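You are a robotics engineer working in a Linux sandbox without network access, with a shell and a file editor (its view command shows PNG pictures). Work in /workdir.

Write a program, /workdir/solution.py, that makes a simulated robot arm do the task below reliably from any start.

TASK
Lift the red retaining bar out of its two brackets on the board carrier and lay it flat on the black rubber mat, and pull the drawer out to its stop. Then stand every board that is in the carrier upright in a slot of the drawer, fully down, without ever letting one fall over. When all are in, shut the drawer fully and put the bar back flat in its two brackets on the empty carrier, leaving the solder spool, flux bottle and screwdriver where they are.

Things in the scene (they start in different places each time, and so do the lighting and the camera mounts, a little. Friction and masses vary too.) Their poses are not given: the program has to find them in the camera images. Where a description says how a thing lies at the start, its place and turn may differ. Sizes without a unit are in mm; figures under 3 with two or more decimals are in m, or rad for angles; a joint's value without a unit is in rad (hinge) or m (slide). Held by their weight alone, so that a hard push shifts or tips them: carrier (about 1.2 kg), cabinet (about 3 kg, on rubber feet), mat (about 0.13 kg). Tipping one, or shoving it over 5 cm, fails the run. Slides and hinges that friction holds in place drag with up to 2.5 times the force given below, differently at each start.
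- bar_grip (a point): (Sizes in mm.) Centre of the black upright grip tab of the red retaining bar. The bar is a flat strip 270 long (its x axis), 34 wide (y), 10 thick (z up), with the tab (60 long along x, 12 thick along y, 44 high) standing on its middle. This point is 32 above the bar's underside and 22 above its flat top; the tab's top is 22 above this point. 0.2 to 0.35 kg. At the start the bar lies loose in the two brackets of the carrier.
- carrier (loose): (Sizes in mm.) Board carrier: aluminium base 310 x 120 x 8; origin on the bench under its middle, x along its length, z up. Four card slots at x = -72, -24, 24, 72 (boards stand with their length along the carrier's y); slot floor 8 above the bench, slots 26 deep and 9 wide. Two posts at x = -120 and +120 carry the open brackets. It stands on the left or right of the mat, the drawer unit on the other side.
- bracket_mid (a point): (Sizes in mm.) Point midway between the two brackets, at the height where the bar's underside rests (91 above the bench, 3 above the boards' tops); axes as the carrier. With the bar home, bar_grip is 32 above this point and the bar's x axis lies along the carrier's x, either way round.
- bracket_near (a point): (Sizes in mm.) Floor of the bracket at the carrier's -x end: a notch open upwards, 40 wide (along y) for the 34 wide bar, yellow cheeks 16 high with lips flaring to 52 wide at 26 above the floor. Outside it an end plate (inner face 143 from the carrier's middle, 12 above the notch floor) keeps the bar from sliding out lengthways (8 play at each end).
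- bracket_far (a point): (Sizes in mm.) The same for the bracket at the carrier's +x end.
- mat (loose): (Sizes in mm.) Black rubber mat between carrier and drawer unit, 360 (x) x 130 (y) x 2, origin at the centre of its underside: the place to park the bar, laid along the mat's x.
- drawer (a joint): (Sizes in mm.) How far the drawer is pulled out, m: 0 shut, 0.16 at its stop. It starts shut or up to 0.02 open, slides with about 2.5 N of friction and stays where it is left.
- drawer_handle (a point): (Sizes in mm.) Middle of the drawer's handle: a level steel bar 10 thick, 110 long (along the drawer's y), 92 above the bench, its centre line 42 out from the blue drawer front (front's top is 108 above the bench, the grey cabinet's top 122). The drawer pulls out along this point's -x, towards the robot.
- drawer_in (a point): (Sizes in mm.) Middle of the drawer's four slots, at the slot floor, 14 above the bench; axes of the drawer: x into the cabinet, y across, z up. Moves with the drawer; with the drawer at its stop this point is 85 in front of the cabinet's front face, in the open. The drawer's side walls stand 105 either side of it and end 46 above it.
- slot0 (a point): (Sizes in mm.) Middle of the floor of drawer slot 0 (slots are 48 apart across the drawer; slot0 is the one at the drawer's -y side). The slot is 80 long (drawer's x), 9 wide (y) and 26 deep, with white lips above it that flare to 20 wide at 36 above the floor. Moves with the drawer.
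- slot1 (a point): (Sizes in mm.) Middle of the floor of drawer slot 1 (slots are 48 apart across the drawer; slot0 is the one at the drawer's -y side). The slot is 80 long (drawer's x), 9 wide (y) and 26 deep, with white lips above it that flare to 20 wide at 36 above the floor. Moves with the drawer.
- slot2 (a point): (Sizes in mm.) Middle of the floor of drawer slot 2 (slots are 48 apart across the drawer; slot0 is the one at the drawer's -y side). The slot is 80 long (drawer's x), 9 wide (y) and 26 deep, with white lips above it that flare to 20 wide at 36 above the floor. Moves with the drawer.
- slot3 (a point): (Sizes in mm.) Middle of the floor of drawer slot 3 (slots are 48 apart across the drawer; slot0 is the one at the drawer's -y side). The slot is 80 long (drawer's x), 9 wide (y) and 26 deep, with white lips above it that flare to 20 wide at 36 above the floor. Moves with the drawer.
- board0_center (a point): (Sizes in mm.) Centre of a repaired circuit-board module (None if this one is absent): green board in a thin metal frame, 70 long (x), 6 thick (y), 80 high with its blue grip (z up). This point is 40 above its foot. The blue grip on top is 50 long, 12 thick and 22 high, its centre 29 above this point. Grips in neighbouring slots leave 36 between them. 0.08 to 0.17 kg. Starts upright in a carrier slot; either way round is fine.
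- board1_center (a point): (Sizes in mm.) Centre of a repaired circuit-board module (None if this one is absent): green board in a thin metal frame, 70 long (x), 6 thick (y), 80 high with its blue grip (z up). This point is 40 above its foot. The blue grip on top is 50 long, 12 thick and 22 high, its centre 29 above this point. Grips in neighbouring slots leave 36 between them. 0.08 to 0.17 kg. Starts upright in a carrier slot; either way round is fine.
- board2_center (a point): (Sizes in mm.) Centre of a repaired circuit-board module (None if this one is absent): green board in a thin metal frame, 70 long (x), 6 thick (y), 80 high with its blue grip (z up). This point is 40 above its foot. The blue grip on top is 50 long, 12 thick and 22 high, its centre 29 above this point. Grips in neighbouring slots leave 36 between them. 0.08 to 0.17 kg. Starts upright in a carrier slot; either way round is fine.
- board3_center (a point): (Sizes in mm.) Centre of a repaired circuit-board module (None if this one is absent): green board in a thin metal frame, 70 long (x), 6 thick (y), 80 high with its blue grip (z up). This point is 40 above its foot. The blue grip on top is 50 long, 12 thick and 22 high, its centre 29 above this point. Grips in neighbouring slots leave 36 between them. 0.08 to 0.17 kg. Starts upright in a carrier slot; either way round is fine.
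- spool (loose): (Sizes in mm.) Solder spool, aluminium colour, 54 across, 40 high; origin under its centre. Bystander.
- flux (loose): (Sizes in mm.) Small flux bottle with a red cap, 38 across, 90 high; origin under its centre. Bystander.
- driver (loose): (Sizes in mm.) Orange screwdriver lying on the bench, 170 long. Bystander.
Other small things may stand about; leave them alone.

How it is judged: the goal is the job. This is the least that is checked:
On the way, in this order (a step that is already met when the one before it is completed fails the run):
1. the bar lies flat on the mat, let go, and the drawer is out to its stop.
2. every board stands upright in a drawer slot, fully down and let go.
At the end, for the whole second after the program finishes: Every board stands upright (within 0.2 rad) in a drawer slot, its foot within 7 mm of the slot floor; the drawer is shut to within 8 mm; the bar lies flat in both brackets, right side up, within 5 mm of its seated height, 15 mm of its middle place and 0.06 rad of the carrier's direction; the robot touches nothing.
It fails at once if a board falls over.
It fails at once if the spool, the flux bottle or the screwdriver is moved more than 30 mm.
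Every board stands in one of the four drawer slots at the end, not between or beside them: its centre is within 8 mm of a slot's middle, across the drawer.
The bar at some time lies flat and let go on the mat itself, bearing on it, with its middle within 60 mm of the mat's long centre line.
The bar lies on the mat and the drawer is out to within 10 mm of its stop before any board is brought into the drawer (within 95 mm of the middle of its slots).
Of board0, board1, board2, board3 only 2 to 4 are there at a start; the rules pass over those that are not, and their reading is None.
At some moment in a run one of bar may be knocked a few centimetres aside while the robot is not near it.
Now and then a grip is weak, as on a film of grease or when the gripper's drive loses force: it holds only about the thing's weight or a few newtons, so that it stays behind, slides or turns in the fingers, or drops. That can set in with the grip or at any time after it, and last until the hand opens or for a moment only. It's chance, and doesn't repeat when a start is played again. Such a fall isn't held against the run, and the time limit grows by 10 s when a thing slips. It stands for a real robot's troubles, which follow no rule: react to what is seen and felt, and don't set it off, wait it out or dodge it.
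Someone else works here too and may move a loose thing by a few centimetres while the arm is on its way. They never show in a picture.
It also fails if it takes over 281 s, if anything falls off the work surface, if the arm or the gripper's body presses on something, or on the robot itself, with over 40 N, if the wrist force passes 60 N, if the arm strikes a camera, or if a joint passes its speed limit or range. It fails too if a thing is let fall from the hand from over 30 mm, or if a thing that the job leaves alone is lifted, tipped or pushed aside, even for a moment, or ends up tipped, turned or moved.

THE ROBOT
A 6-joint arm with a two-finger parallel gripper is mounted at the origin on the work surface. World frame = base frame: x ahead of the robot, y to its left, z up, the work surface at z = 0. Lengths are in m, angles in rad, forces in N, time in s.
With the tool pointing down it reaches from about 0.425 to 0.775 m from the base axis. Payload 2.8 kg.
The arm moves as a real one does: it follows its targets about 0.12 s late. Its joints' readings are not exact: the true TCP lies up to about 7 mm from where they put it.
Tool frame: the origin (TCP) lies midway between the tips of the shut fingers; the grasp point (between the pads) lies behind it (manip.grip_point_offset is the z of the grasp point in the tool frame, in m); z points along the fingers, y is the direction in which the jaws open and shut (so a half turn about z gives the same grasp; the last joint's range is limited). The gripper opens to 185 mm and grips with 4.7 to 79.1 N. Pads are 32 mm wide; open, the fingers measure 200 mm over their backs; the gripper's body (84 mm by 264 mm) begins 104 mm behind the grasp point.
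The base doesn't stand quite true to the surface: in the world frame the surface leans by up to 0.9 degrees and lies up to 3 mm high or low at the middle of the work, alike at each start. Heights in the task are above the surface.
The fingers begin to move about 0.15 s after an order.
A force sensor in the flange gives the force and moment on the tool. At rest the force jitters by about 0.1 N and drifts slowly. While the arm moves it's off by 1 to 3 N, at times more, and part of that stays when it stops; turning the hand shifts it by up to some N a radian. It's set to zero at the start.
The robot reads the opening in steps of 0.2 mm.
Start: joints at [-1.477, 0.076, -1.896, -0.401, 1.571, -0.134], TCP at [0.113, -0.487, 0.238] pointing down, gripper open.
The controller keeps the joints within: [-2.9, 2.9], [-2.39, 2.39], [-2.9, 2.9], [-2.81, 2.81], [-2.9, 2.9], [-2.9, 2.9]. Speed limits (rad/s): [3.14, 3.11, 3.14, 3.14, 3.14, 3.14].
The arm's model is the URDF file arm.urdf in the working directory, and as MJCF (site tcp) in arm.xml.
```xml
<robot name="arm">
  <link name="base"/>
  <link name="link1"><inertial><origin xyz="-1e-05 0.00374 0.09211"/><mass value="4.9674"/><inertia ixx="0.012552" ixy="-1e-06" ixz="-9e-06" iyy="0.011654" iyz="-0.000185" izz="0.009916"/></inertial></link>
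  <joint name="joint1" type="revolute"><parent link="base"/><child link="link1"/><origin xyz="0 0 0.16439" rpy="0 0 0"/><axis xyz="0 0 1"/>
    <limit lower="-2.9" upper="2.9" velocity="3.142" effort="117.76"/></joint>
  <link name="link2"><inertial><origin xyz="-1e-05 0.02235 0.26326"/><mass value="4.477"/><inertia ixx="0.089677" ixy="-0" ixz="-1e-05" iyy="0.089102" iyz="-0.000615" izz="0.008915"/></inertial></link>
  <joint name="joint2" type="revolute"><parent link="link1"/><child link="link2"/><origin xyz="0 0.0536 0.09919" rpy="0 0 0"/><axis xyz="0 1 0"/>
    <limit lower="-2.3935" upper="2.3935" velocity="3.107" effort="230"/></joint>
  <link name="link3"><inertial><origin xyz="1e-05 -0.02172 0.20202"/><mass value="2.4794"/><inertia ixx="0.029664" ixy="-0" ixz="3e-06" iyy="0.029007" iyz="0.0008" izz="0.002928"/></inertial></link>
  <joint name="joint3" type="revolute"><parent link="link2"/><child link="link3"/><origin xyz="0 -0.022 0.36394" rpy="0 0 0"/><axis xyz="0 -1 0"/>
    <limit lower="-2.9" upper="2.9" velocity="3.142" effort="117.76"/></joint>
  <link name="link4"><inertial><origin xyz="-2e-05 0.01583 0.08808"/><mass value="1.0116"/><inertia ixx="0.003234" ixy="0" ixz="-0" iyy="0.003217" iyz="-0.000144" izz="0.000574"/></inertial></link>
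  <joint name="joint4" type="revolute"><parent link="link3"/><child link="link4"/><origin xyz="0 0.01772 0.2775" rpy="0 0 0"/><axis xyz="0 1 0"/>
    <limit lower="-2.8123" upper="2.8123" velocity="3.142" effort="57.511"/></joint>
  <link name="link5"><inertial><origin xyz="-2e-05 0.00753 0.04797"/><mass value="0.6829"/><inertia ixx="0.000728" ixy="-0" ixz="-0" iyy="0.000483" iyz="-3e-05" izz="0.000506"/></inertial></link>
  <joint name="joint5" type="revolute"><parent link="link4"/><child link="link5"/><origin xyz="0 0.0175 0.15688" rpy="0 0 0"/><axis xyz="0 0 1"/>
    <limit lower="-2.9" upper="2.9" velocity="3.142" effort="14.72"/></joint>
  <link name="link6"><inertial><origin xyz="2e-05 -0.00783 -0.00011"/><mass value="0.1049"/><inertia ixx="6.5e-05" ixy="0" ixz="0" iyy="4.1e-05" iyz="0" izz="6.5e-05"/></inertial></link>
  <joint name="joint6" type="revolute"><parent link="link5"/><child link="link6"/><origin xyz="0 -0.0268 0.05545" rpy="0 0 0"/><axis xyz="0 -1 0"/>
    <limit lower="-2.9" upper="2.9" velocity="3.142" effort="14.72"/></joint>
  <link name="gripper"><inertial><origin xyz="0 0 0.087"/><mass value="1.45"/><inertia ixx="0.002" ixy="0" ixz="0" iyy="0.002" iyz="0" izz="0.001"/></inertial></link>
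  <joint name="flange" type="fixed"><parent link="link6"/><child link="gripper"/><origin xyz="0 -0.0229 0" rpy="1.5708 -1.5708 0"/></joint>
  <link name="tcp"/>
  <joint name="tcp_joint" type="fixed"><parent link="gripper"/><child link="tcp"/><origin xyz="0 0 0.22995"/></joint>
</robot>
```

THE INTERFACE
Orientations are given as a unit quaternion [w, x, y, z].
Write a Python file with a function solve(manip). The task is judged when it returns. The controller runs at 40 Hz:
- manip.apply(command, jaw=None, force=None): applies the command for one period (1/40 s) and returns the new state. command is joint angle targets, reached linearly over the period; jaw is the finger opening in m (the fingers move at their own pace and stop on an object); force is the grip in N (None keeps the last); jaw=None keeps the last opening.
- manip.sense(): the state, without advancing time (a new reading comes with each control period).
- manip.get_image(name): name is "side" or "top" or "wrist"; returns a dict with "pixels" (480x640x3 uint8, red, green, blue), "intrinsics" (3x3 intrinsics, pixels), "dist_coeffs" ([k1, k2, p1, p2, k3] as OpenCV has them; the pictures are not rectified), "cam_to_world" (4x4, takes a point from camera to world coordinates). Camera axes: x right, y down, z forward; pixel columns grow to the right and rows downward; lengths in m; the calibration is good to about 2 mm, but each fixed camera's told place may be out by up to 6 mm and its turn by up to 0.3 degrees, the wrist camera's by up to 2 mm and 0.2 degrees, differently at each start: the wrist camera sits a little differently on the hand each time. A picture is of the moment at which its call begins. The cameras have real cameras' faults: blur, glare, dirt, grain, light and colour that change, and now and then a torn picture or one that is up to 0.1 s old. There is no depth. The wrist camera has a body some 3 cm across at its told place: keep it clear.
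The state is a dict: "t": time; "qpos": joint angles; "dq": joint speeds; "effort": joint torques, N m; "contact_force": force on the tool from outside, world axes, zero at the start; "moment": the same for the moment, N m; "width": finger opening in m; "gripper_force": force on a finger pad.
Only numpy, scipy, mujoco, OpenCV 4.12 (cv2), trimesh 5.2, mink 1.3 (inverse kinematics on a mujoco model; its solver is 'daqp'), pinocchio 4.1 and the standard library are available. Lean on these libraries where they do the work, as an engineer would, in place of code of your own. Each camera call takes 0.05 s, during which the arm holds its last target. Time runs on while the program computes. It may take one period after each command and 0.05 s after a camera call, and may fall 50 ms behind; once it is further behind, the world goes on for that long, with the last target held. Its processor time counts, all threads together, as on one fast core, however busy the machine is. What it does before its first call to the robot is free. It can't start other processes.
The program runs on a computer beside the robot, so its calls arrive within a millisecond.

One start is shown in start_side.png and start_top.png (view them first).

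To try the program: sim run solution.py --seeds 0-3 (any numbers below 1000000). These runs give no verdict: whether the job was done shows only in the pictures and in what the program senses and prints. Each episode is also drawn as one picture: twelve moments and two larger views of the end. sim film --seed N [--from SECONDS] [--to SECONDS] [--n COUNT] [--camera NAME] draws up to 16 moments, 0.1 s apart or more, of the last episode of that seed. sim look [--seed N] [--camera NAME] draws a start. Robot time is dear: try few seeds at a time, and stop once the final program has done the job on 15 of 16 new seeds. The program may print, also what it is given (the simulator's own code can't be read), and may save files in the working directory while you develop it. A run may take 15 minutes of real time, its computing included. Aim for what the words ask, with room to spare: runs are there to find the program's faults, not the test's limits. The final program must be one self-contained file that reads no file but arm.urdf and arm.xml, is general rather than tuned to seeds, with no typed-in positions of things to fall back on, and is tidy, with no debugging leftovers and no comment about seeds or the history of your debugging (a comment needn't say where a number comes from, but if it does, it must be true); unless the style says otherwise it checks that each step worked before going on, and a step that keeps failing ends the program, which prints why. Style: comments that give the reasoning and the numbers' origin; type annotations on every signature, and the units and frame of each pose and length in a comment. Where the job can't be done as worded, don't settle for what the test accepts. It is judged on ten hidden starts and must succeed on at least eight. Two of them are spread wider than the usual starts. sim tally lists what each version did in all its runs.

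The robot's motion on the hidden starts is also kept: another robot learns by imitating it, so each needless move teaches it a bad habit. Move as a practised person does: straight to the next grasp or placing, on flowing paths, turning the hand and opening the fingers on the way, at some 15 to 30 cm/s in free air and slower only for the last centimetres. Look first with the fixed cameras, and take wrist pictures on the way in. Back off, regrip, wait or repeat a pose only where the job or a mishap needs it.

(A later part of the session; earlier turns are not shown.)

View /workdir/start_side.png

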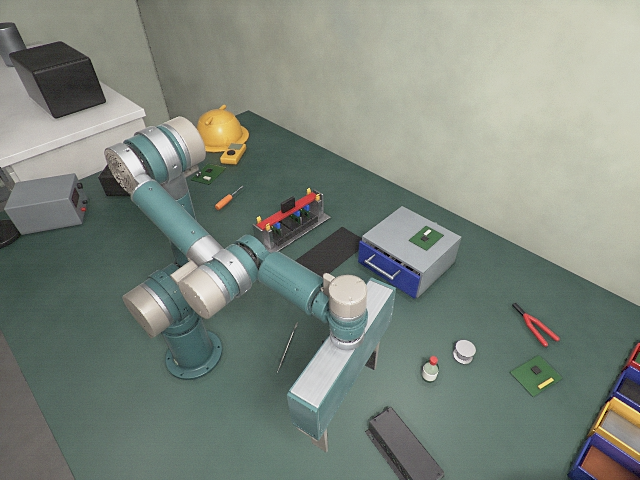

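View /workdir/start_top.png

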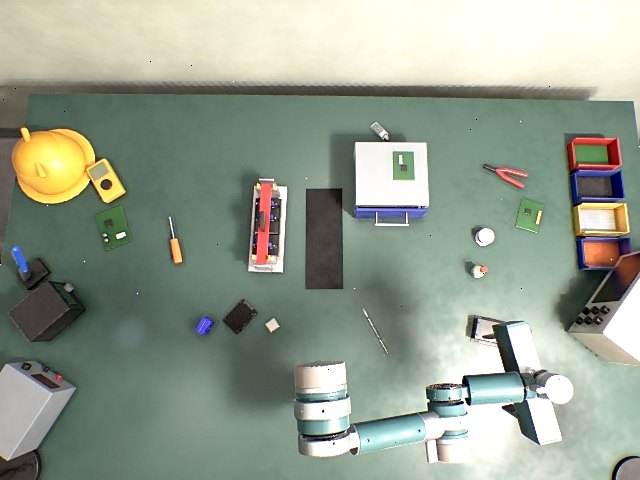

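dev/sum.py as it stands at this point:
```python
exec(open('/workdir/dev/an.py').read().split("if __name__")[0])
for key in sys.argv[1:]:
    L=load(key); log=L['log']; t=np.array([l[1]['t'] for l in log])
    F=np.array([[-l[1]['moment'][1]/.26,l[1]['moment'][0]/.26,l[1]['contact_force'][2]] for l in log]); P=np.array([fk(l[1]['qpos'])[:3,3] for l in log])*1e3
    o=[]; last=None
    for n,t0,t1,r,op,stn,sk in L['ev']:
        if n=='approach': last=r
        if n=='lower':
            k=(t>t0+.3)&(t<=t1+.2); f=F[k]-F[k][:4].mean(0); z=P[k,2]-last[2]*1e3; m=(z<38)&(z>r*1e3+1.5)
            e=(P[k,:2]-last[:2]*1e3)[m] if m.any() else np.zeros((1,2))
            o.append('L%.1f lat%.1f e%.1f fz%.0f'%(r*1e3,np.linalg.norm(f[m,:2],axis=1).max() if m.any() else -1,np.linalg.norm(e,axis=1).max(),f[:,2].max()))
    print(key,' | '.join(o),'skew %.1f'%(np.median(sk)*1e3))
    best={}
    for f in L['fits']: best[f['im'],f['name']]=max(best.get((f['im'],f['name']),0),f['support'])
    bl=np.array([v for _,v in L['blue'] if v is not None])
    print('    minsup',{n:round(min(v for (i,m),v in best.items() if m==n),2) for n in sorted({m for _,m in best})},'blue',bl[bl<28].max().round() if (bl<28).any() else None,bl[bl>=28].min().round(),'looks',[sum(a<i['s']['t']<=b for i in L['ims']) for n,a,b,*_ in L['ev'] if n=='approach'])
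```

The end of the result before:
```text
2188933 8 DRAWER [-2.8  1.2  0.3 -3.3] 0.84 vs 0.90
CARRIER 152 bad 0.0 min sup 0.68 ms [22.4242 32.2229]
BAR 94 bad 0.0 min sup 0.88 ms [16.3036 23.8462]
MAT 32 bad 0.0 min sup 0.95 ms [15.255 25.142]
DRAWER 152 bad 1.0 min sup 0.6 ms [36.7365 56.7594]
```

```bash
cd /workdir; cat > dev/go.sh <<'E'
cd /workdir; cat solution.py dev/rec.py > dev/trial.py; sim run dev/trial.py --seeds $1 | grep -v drawn | sed 's/(forces smoothed.*limit)//' | tee /tmp/last.txt; python dev/sum.py $(grep saved /tmp/last.txt | awk '{print $2}')
E
sed -i 's/bl<28/bl<20/g; s/bl>=28/bl>=20/' dev/sum.py; bash dev/go.sh 7-12
```

```text
seed 7: ran (72.16 s, 0.23 s of it while the program computed)
  peaks : {'wrist_N': 24.12, 'joint_speed': 0.67}; upsets: ['bar knocked at 13.7 s']
  printed:
    The bar has been knocked off the mat.
    Done: 4 boards stored, drawer shut, bar back in its brackets.
    saved 2156924
seed 8: ran (71.83 s, 0.21 s of it while the program computed)
  peaks : {'wrist_N': 16.55, 'joint_speed': 0.58}; upsets: ['mat was moved 16 mm at 5.4 s', 'bar knocked at 27.4 s']
  printed:
    At 63.1 s, trying to put the bar back: the grip did not hold.
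    Done: 4 boards stored, drawer shut, bar back in its brackets.
    saved 2508469
seed 9: ran (72.65 s, 0.2 s of it while the program computed)
  peaks : {'wrist_N': 27.0, 'joint_speed': 0.54}; upsets: ['mat was moved 22 mm at 7.9 s', 'bar knocked at 46.0 s']
  printed:
    Done: 4 boards stored, drawer shut, bar back in its brackets.
    saved 2292584
seed 10: ran (59.14 s, 0.39 s of it while the program computed)
  peaks : {'wrist_N': 19.31, 'joint_speed': 0.56}
  printed:
    At 36.8 s, trying to store a board: the grip did not hold.
    Done: 3 boards stored, drawer shut, bar back in its brackets.
    saved 2556982
seed 11: ran (48.15 s, 0.05 s of it while the program computed)
  peaks : {'wrist_N': 22.26, 'joint_speed': 0.59}; upsets: ['bar knocked at 30.2 s']
  printed:
    Done: 2 boards stored, drawer shut, bar back in its brackets.
    saved 2258530
seed 12: ran (38.12 s, 0.49 s of it while the program computed)
  peaks : {'wrist_N': 12.85, 'joint_speed': 0.6}; upsets: ['bar knocked at 11.3 s']
  printed:
    At 15.8 s, trying to open the drawer: the drawer is 10 mm short of its end.
    At 20.7 s, trying to open the drawer: the drawer is 37 mm short of its end.
    At 26.2 s, trying to open the drawer: the drawer is 11 mm short of its end.
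    At 31.5 s, trying to open the drawer: the drawer is 9 mm short of its end.
    At 36.6 s, trying to open the drawer: the drawer is 9 mm short of its end.
    Giving up: could not open the drawer in 5 tries; at the last, the drawer is 9 mm short of its end.
    saved 2384824
6 run
2156924 L-2.6 lat0.2 e2.8 fz25 | L-2.1 lat0.2 e1.4 fz25 | L0.8 lat0.2 e1.5 fz11 | L1.6 lat0.1 e1.7 fz10 | L-0.3 lat0.2 e1.7 fz10 | L-1.9 lat0.1 e1.2 fz9 | L1.8 lat0.1 e1.6 fz8 skew 0.7
    minsup {'BAR': 0.84, 'BOARD': 0.87, 'CARRIER': 0.8, 'DRAWER': 0.71, 'MAT': 0.97} blue 9.0 49.0 looks [2, 2, 2, 2, 2, 2, 2, 2, 2, 2, 2, 2, 2, 2, 2, 2]
2508469 L3.6 lat0.2 e1.0 fz14 | L-2.5 lat6.1 e0.9 fz10 | L-7.9 lat0.8 e0.9 fz4 | L-0.2 lat0.1 e0.7 fz8 | L2.7 lat0.2 e1.6 fz8 | L-0.3 lat0.2 e1.9 fz13 skew 1.1
    minsup {'BAR': 0.85, 'BOARD': 0.99, 'CARRIER': 0.76, 'DRAWER': 0.71, 'MAT': 0.75} blue 1.0 56.0 looks [2, 8, 2, 2, 2, 2, 2, 2, 2, 2, 2, 2, 3, 2, 2]
2292584 L-3.9 lat0.1 e1.9 fz31 | L2.0 lat0.9 e1.7 fz10 | L1.7 lat0.1 e1.4 fz9 | L-3.9 lat0.7 e1.4 fz14 | L-3.4 lat2.2 e0.9 fz9 | L4.4 lat0.1 e0.8 fz13 skew -0.7
    minsup {'BAR': 0.83, 'BOARD': 0.6, 'CARRIER': 0.72, 'DRAWER': 0.65, 'MAT': 0.85} blue 8.0 48.0 looks [2, 4, 2, 3, 3, 2, 2, 2, 2, 2, 2, 2, 2, 2]
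2556982 L2.6 lat0.2 e2.2 fz17 | L-3.4 lat4.6 e0.9 fz9 | L-0.5 lat0.2 e1.0 fz9 | L2.2 lat0.1 e0.8 fz7 | L-1.9 lat0.2 e0.8 fz11 skew 1.7
    minsup {'BAR': 0.76, 'BOARD': 0.92, 'CARRIER': 0.82, 'DRAWER': 0.67, 'MAT': 1.0} blue 11.0 69.0 looks [2, 2, 2, 2, 2, 2, 2, 2, 2, 2, 2, 2, 2]
2258530 L3.2 lat0.2 e2.3 fz26 | L-1.8 lat2.7 e1.4 fz13 | L-4.1 lat0.9 e1.6 fz14 | L-1.3 lat0.1 e0.8 fz13 skew -0.5
    minsup {'BAR': 0.69, 'BOARD': 0.89, 'CARRIER': 0.81, 'DRAWER': 0.67, 'MAT': 1.0} blue 2.0 61.0 looks [2, 2, 2, 2, 2, 2, 2, 2, 2, 2]
2384824 L-3.4 lat0.2 e1.3 fz17 skew 0.0
    minsup {'BAR': 0.92, 'CARRIER': 0.82, 'DRAWER': 0.57, 'MAT': 0.6} blue None 47.0 looks [2, 3, 2, 2, 3, 2, 2]
```

```bash
cd /workdir; python dev/an.py 2384824 r 8 30; python dev/an.py 2384824 t 11.6 14.5 3;python dev/an.py 2384824 t 17 19.3 3;  python dev/an.py 2384824 i 8 9 10 11 12 13 14 15 16
```

View /tmp/m.png

```text
  8.72    LOWER left -3.4
  9.53 #8 z 67 shown BAR  605.4  -30.6   -0.9 -0.2279 s1.00
 11.12 #9 z196 approach DRAW  609.4 -359.7   -5.9 -0.1167 s0.79 sl-2.0
 11.30 #10 z178 approach DRAW  609.6 -359.8   -4.8 -0.1201 s0.80 sl-2.8
 14.12    SLIDE opening 153.8
 15.75 #11 z270 shown DRAW  465.3 -338.7   -9.7 -0.1213 s0.75 sl6.6
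 16.63 #12 z201 approach DRAW  464.8 -339.1   -8.1 -0.1213 s0.78 sl9.4
 16.81 #13 z172 approach DRAW  464.9 -339.2   -8.4 -0.1242 s0.75 sl0.0
 19.01    SLIDE opening 160.0
 20.66 #14 z271 shown DRAW  456.8 -338.4   -9.5 -0.1251 s0.78 sl-6.1
 21.57 #15 z200 approach DRAW  456.8 -340.4   -2.7 -0.1259 s0.62 sl-8.2
 21.74 #16 z169 approach DRAW  456.1 -341.8   -2.6 -0.1447 s0.55 sl-6.4
 21.92 #17 z143 approach DRAW  456.4 -341.9   -3.2 -0.1425 s0.57 sl-4.4
 24.62    SLIDE opening 160.0
 26.24 #18 z270 shown DRAW  394.7 -330.2   -8.6 -0.1334 s0.79 sl8.1
 27.18 #19 z202 approach DRAW  395.0 -330.5   -7.5 -0.1286 s0.76 sl5.8
 27.36 #20 z174 approach DRAW  395.1 -330.6   -8.0 -0.1314 s0.75 sl0.0
 29.81    SLIDE opening 160.0
11.600 [ 484.4 -343.1  132.6] [ -2.8  -2.7 -18.5] [-0.4  0.1  1.3] w 38.0 f 0.0
11.675 [ 484.  -343.5  122.6] [ -2.5  -2.6 -15. ] [-0.6  0.1  0.2] w 38.0 f 0.0
11.750 [ 483.7 -343.8  114.6] [ -2.3  -2.6 -12.5] [-0.5  0.1 -0. ] w 38.0 f 0.0
11.825 [ 483.7 -344.5  108.5] [ -2.3  -2.  -11.5] [-0.3  0.1 -0.3] w 38.0 f 0.0
11.900 [ 483.4 -345.3  102.6] [ -2.   -1.2 -10.8] [-0.4  0.   0.3] w 38.0 f 0.0
11.975 [ 482.9 -345.8   96.6] [-1.3 -0.3 -9.9] [-0.5  0.1  0.4] w 38.0 f 0.0
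12.050 [ 482.4 -345.9   90.6] [-0.5  0.3 -9.1] [-0.5  0.1  0.1] w 38.0 f 0.0
12.125 [ 482.2 -345.7   84.8] [-0.   0.4 -7.9] [-0.5  0.   0.8] w 38.0 f 0.0
12.200 [ 482.  -345.6   79.4] [ 0.5  0.4 -5.5] [-0.4  0.1 -0.2] w 38.0 f 0.0
12.275 [ 481.9 -345.4   75.1] [ 1.   0.4 -2.5] [-0.5  0.1  0.3] w 38.0 f 0.0
12.350 [ 481.9 -345.5   72.8] [ 2.4 -0.5  0.9] [-0.5  0.1 -0.6] w 38.0 f 0.0
12.425 [ 482.1 -345.7   72.2] [ 3.  -0.5  2. ] [-0.4 -0.   0.2] w 38.0 f 0.0
12.500 [ 482.1 -345.6   72.1] [2.9 0.1 1.6] [-0.4  0.   0.5] w 38.0 f 0.0
12.575 [ 482.3 -345.9   72.4] [2.6 0.9 1. ] [-0.4  0.1  0.2] w 34.0 f 0.0
12.650 [ 483.2 -346.1   73. ] [1.6 1.7 0.1] [-0.3 -0.1  0.1] w 22.1 f 0.0
12.725 [ 483.9 -345.9   73.4] [-0.2  2.7 -1. ] [ 0.3 -2.4 -0.8] w 9.6 f 14.8
12.800 [ 483.9 -345.8   73.4] [ 0.2  2.6 -0.1] [-1.4 -5.1 -0.9] w 9.6 f 15.0
12.875 [ 483.9 -345.8   73.4] [-0.8  2.5  0.1] [-1.3 -5.8 -1.1] w 9.6 f 15.0
12.950 [ 483.9 -345.8   73.4] [-4.6  2.7 -0. ] [-0.3 -6.5 -0.8] w 9.6 f 15.0
13.025 [ 483.1 -345.1   73.4] [-11.4   2.6  -0.1] [ 2.8 -6.3  0.4] w 9.6 f 15.0
13.100 [ 478.5 -343.9   73.4] [-17.4   2.4  -0.1] [ 3.1 -6.3  1.1] w 9.6 f 15.0
13.175 [ 470.  -342.9   73.4] [-20.    2.4  -0.1] [ 2.8 -5.7  1. ] w 9.6 f 15.0
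13.250 [ 459.4 -341.7   73.5] [-20.6   2.3  -0.1] [ 2.5 -4.2  2.6] w 9.6 f 15.0
13.325 [ 448.2 -340.4   73.6] [-20.6   2.1  -0.1] [ 2.5 -2.9  2.2] w 9.6 f 15.0
13.400 [ 437.  -339.1   73.6] [-20.6   2.1  -0. ] [ 2.6 -1.9  2.6] w 9.6 f 15.0
13.475 [ 425.8 -337.9   73.7] [-20.6   2.    0. ] [ 2.8 -1.3  2.5] w 9.6 f 15.0
13.550 [ 414.6 -336.6   73.8] [-20.6   2.    0.1] [ 2.7 -1.4  2.5] w 9.6 f 15.0
13.625 [ 403.4 -335.3   73.8] [-20.6   2.    0.1] [ 2.7 -1.2  2.2] w 9.6 f 15.0
13.700 [ 392.2 -334.    73.9] [-20.5   2.    0.2] [ 2.7 -1.1  2.2] w 9.6 f 15.0
13.775 [ 381.  -332.6   74. ] [-20.5   2.    0.3] [ 2.7 -1.   1.6] w 9.6 f 15.0
13.850 [ 369.8 -331.3   74. ] [-19.6   1.9   0.3] [ 2.8 -0.9  2.3] w 9.6 f 15.0
13.925 [ 358.9 -330.1   74.1] [-16.7   1.6   0.4] [ 2.2 -1.3  2.2] w 9.6 f 15.0
14.000 [ 349.7 -329.    74.2] [-11.8   1.1   0.4] [ 1.6 -2.2  0.5] w 9.6 f 15.0
14.075 [ 342.9 -328.2   74.2] [-7.2  0.5  0.3] [ 1.4 -2.4  0.7] w 9.6 f 15.0
14.150 [ 339.4 -327.4   74.3] [ 1.6 -0.9 -0.4] [ 6.9 -1.  -3.3] w 9.6 f 15.0
14.225 [ 338.8 -327.1   74.3] [ 2.4 -1.3 -0.3] [-1.3  2.8  1.4] w 9.6 f 15.0
14.300 [ 339.4 -327.4   74.2] [ 1.8 -1.  -0.2] [-0.3 -0.  -0.1] w 10.9 f 0.0
14.375 [ 340.3 -328.6   74.6] [ 0.8  0.4 -0.6] [-0.4 -0.1  0.4] w 21.3 f 0.0
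14.450 [ 340.6 -328.9   74.6] [-0.7  2.2 -1.1] [-0.5  0.   0.1] w 33.2 f 0.0
17.008 [ 340.2 -323.9  142.1] [ -2.6  -0.3 -19.2] [-0.4  0.1  0.6] w 38.0 f 0.0
17.083 [ 339.9 -323.9  130.8] [ -2.5  -0.2 -17.2] [-0.5  0.  -0.1] w 38.0 f 0.0
17.158 [ 339.4 -323.6  120.2] [ -2.1  -0.6 -13.7] [-0.3  0.1 -0.9] w 38.0 f 0.0
17.233 [ 339.  -323.3  111.6] [ -1.7  -0.9 -10.7] [-0.4  0.  -0.5] w 38.0 f 0.0
17.308 [ 338.9 -323.4  105.1] [-1.6 -1.  -9.4] [-0.4  0.1 -0.4] w 38.0 f 0.0
17.383 [ 339.1 -323.7   99.9] [-1.8 -0.7 -9.4] [-0.5  0.1  0.7] w 38.0 f 0.0
17.458 [ 339.3 -324.1   94.9] [-2.1 -0.3 -9.7] [-0.4  0.1  0.7] w 38.0 f 0.0
17.533 [ 339.4 -324.2   89.8] [-2.2 -0.2 -9.8] [-0.5  0.1  0.8] w 38.0 f 0.0
17.608 [ 339.4 -324.2   84.6] [-2.3 -0.1 -9.4] [-0.5  0.1 -0.1] w 38.0 f 0.0
17.683 [ 339.2 -324.    79.5] [-2.2 -0.2 -7.8] [-0.5  0.2  0.6] w 38.0 f 0.0
17.758 [ 338.8 -323.8   74.9] [-1.8 -0.3 -4.9] [-0.4  0.1 -0.3] w 38.0 f 0.0
17.833 [ 338.1 -323.5   71.4] [-0.7 -0.8 -1.6] [-0.5  0.1 -0.5] w 38.0 f 0.0
17.908 [ 337.8 -323.7   70.1] [ 1.  -2.   0.7] [-0.5  0.2 -0.1] w 38.0 f 0.0
17.983 [ 337.8 -323.9   70. ] [ 1.2 -1.5  0.7] [-0.4  0.1  0.7] w 38.0 f 0.0
18.058 [ 337.8 -323.8   69.9] [ 1.1 -1.   0.3] [-0.5  0.1  0.5] w 36.6 f 0.0
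18.133 [ 337.8 -323.8   69.8] [ 1.3 -1.   0.4] [-0.5  0.2  0.1] w 26.3 f 0.0
18.208 [ 338.1 -324.2   69.9] [ 1.1 -0.4  0.2] [-0.3  0.   0.6] w 13.1 f 0.0
18.283 [ 338.4 -324.5   69.9] [0.8 0.1 0.1] [-1.   2.6  1.1] w 9.6 f 15.0
18.358 [ 338.4 -324.5   69.9] [0.7 0.4 0.4] [-1.7  2.7  2.6] w 9.6 f 15.0
18.433 [ 338.4 -324.5   69.9] [-0.9  1.7  0. ] [-1.7  2.6  2.7] w 9.6 f 15.0
18.508 [ 338.4 -324.5   69.9] [-1.9  1.4  0.3] [-1.7  2.7  2.5] w 9.6 f 15.0
18.583 [ 338.4 -324.4   69.9] [-2.6  0.7  1. ] [0.2 0.9 0.7] w 9.6 f 15.0
18.658 [ 338.  -324.    70.1] [-3.9  0.4  0.6] [ 7.2 -1.4 -6.7] w 9.6 f 15.0
18.733 [ 336.7 -323.6   70.1] [-4.4 -0.   0.3] [ 7.  -0.8 -4.6] w 9.6 f 15.0
18.808 [ 335.3 -323.6   70. ] [-4.4 -0.1  0.1] [ 7.5 -0.6 -3.3] w 9.6 f 15.0
18.883 [ 334.  -323.7   70. ] [-4.   0.  -0.1] [ 7.8 -0.4 -2. ] w 9.6 f 15.0
18.958 [ 333.  -323.9   70. ] [-3.5  0.2 -0.1] [ 8.  -0.4 -1.5] w 9.6 f 15.0
19.033 [ 332.3 -324.    70. ] [-3.1  0.3 -0.2] [ 8.1 -0.4 -1.5] w 9.6 f 15.0
19.108 [ 332.  -324.1   70. ] [-3.   0.4 -0.2] [ 8.3 -0.5 -1.3] w 9.6 f 15.0
19.183 [ 331.5 -324.1   69.9] [-2.6  0.5 -0.1] [-0.9 -0.1  0.1] w 11.1 f 0.0
19.258 [ 330.4 -323.9   69.3] [-1.3  0.2  0.4] [-0.5 -0.   0.3] w 21.3 f 0.0
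```

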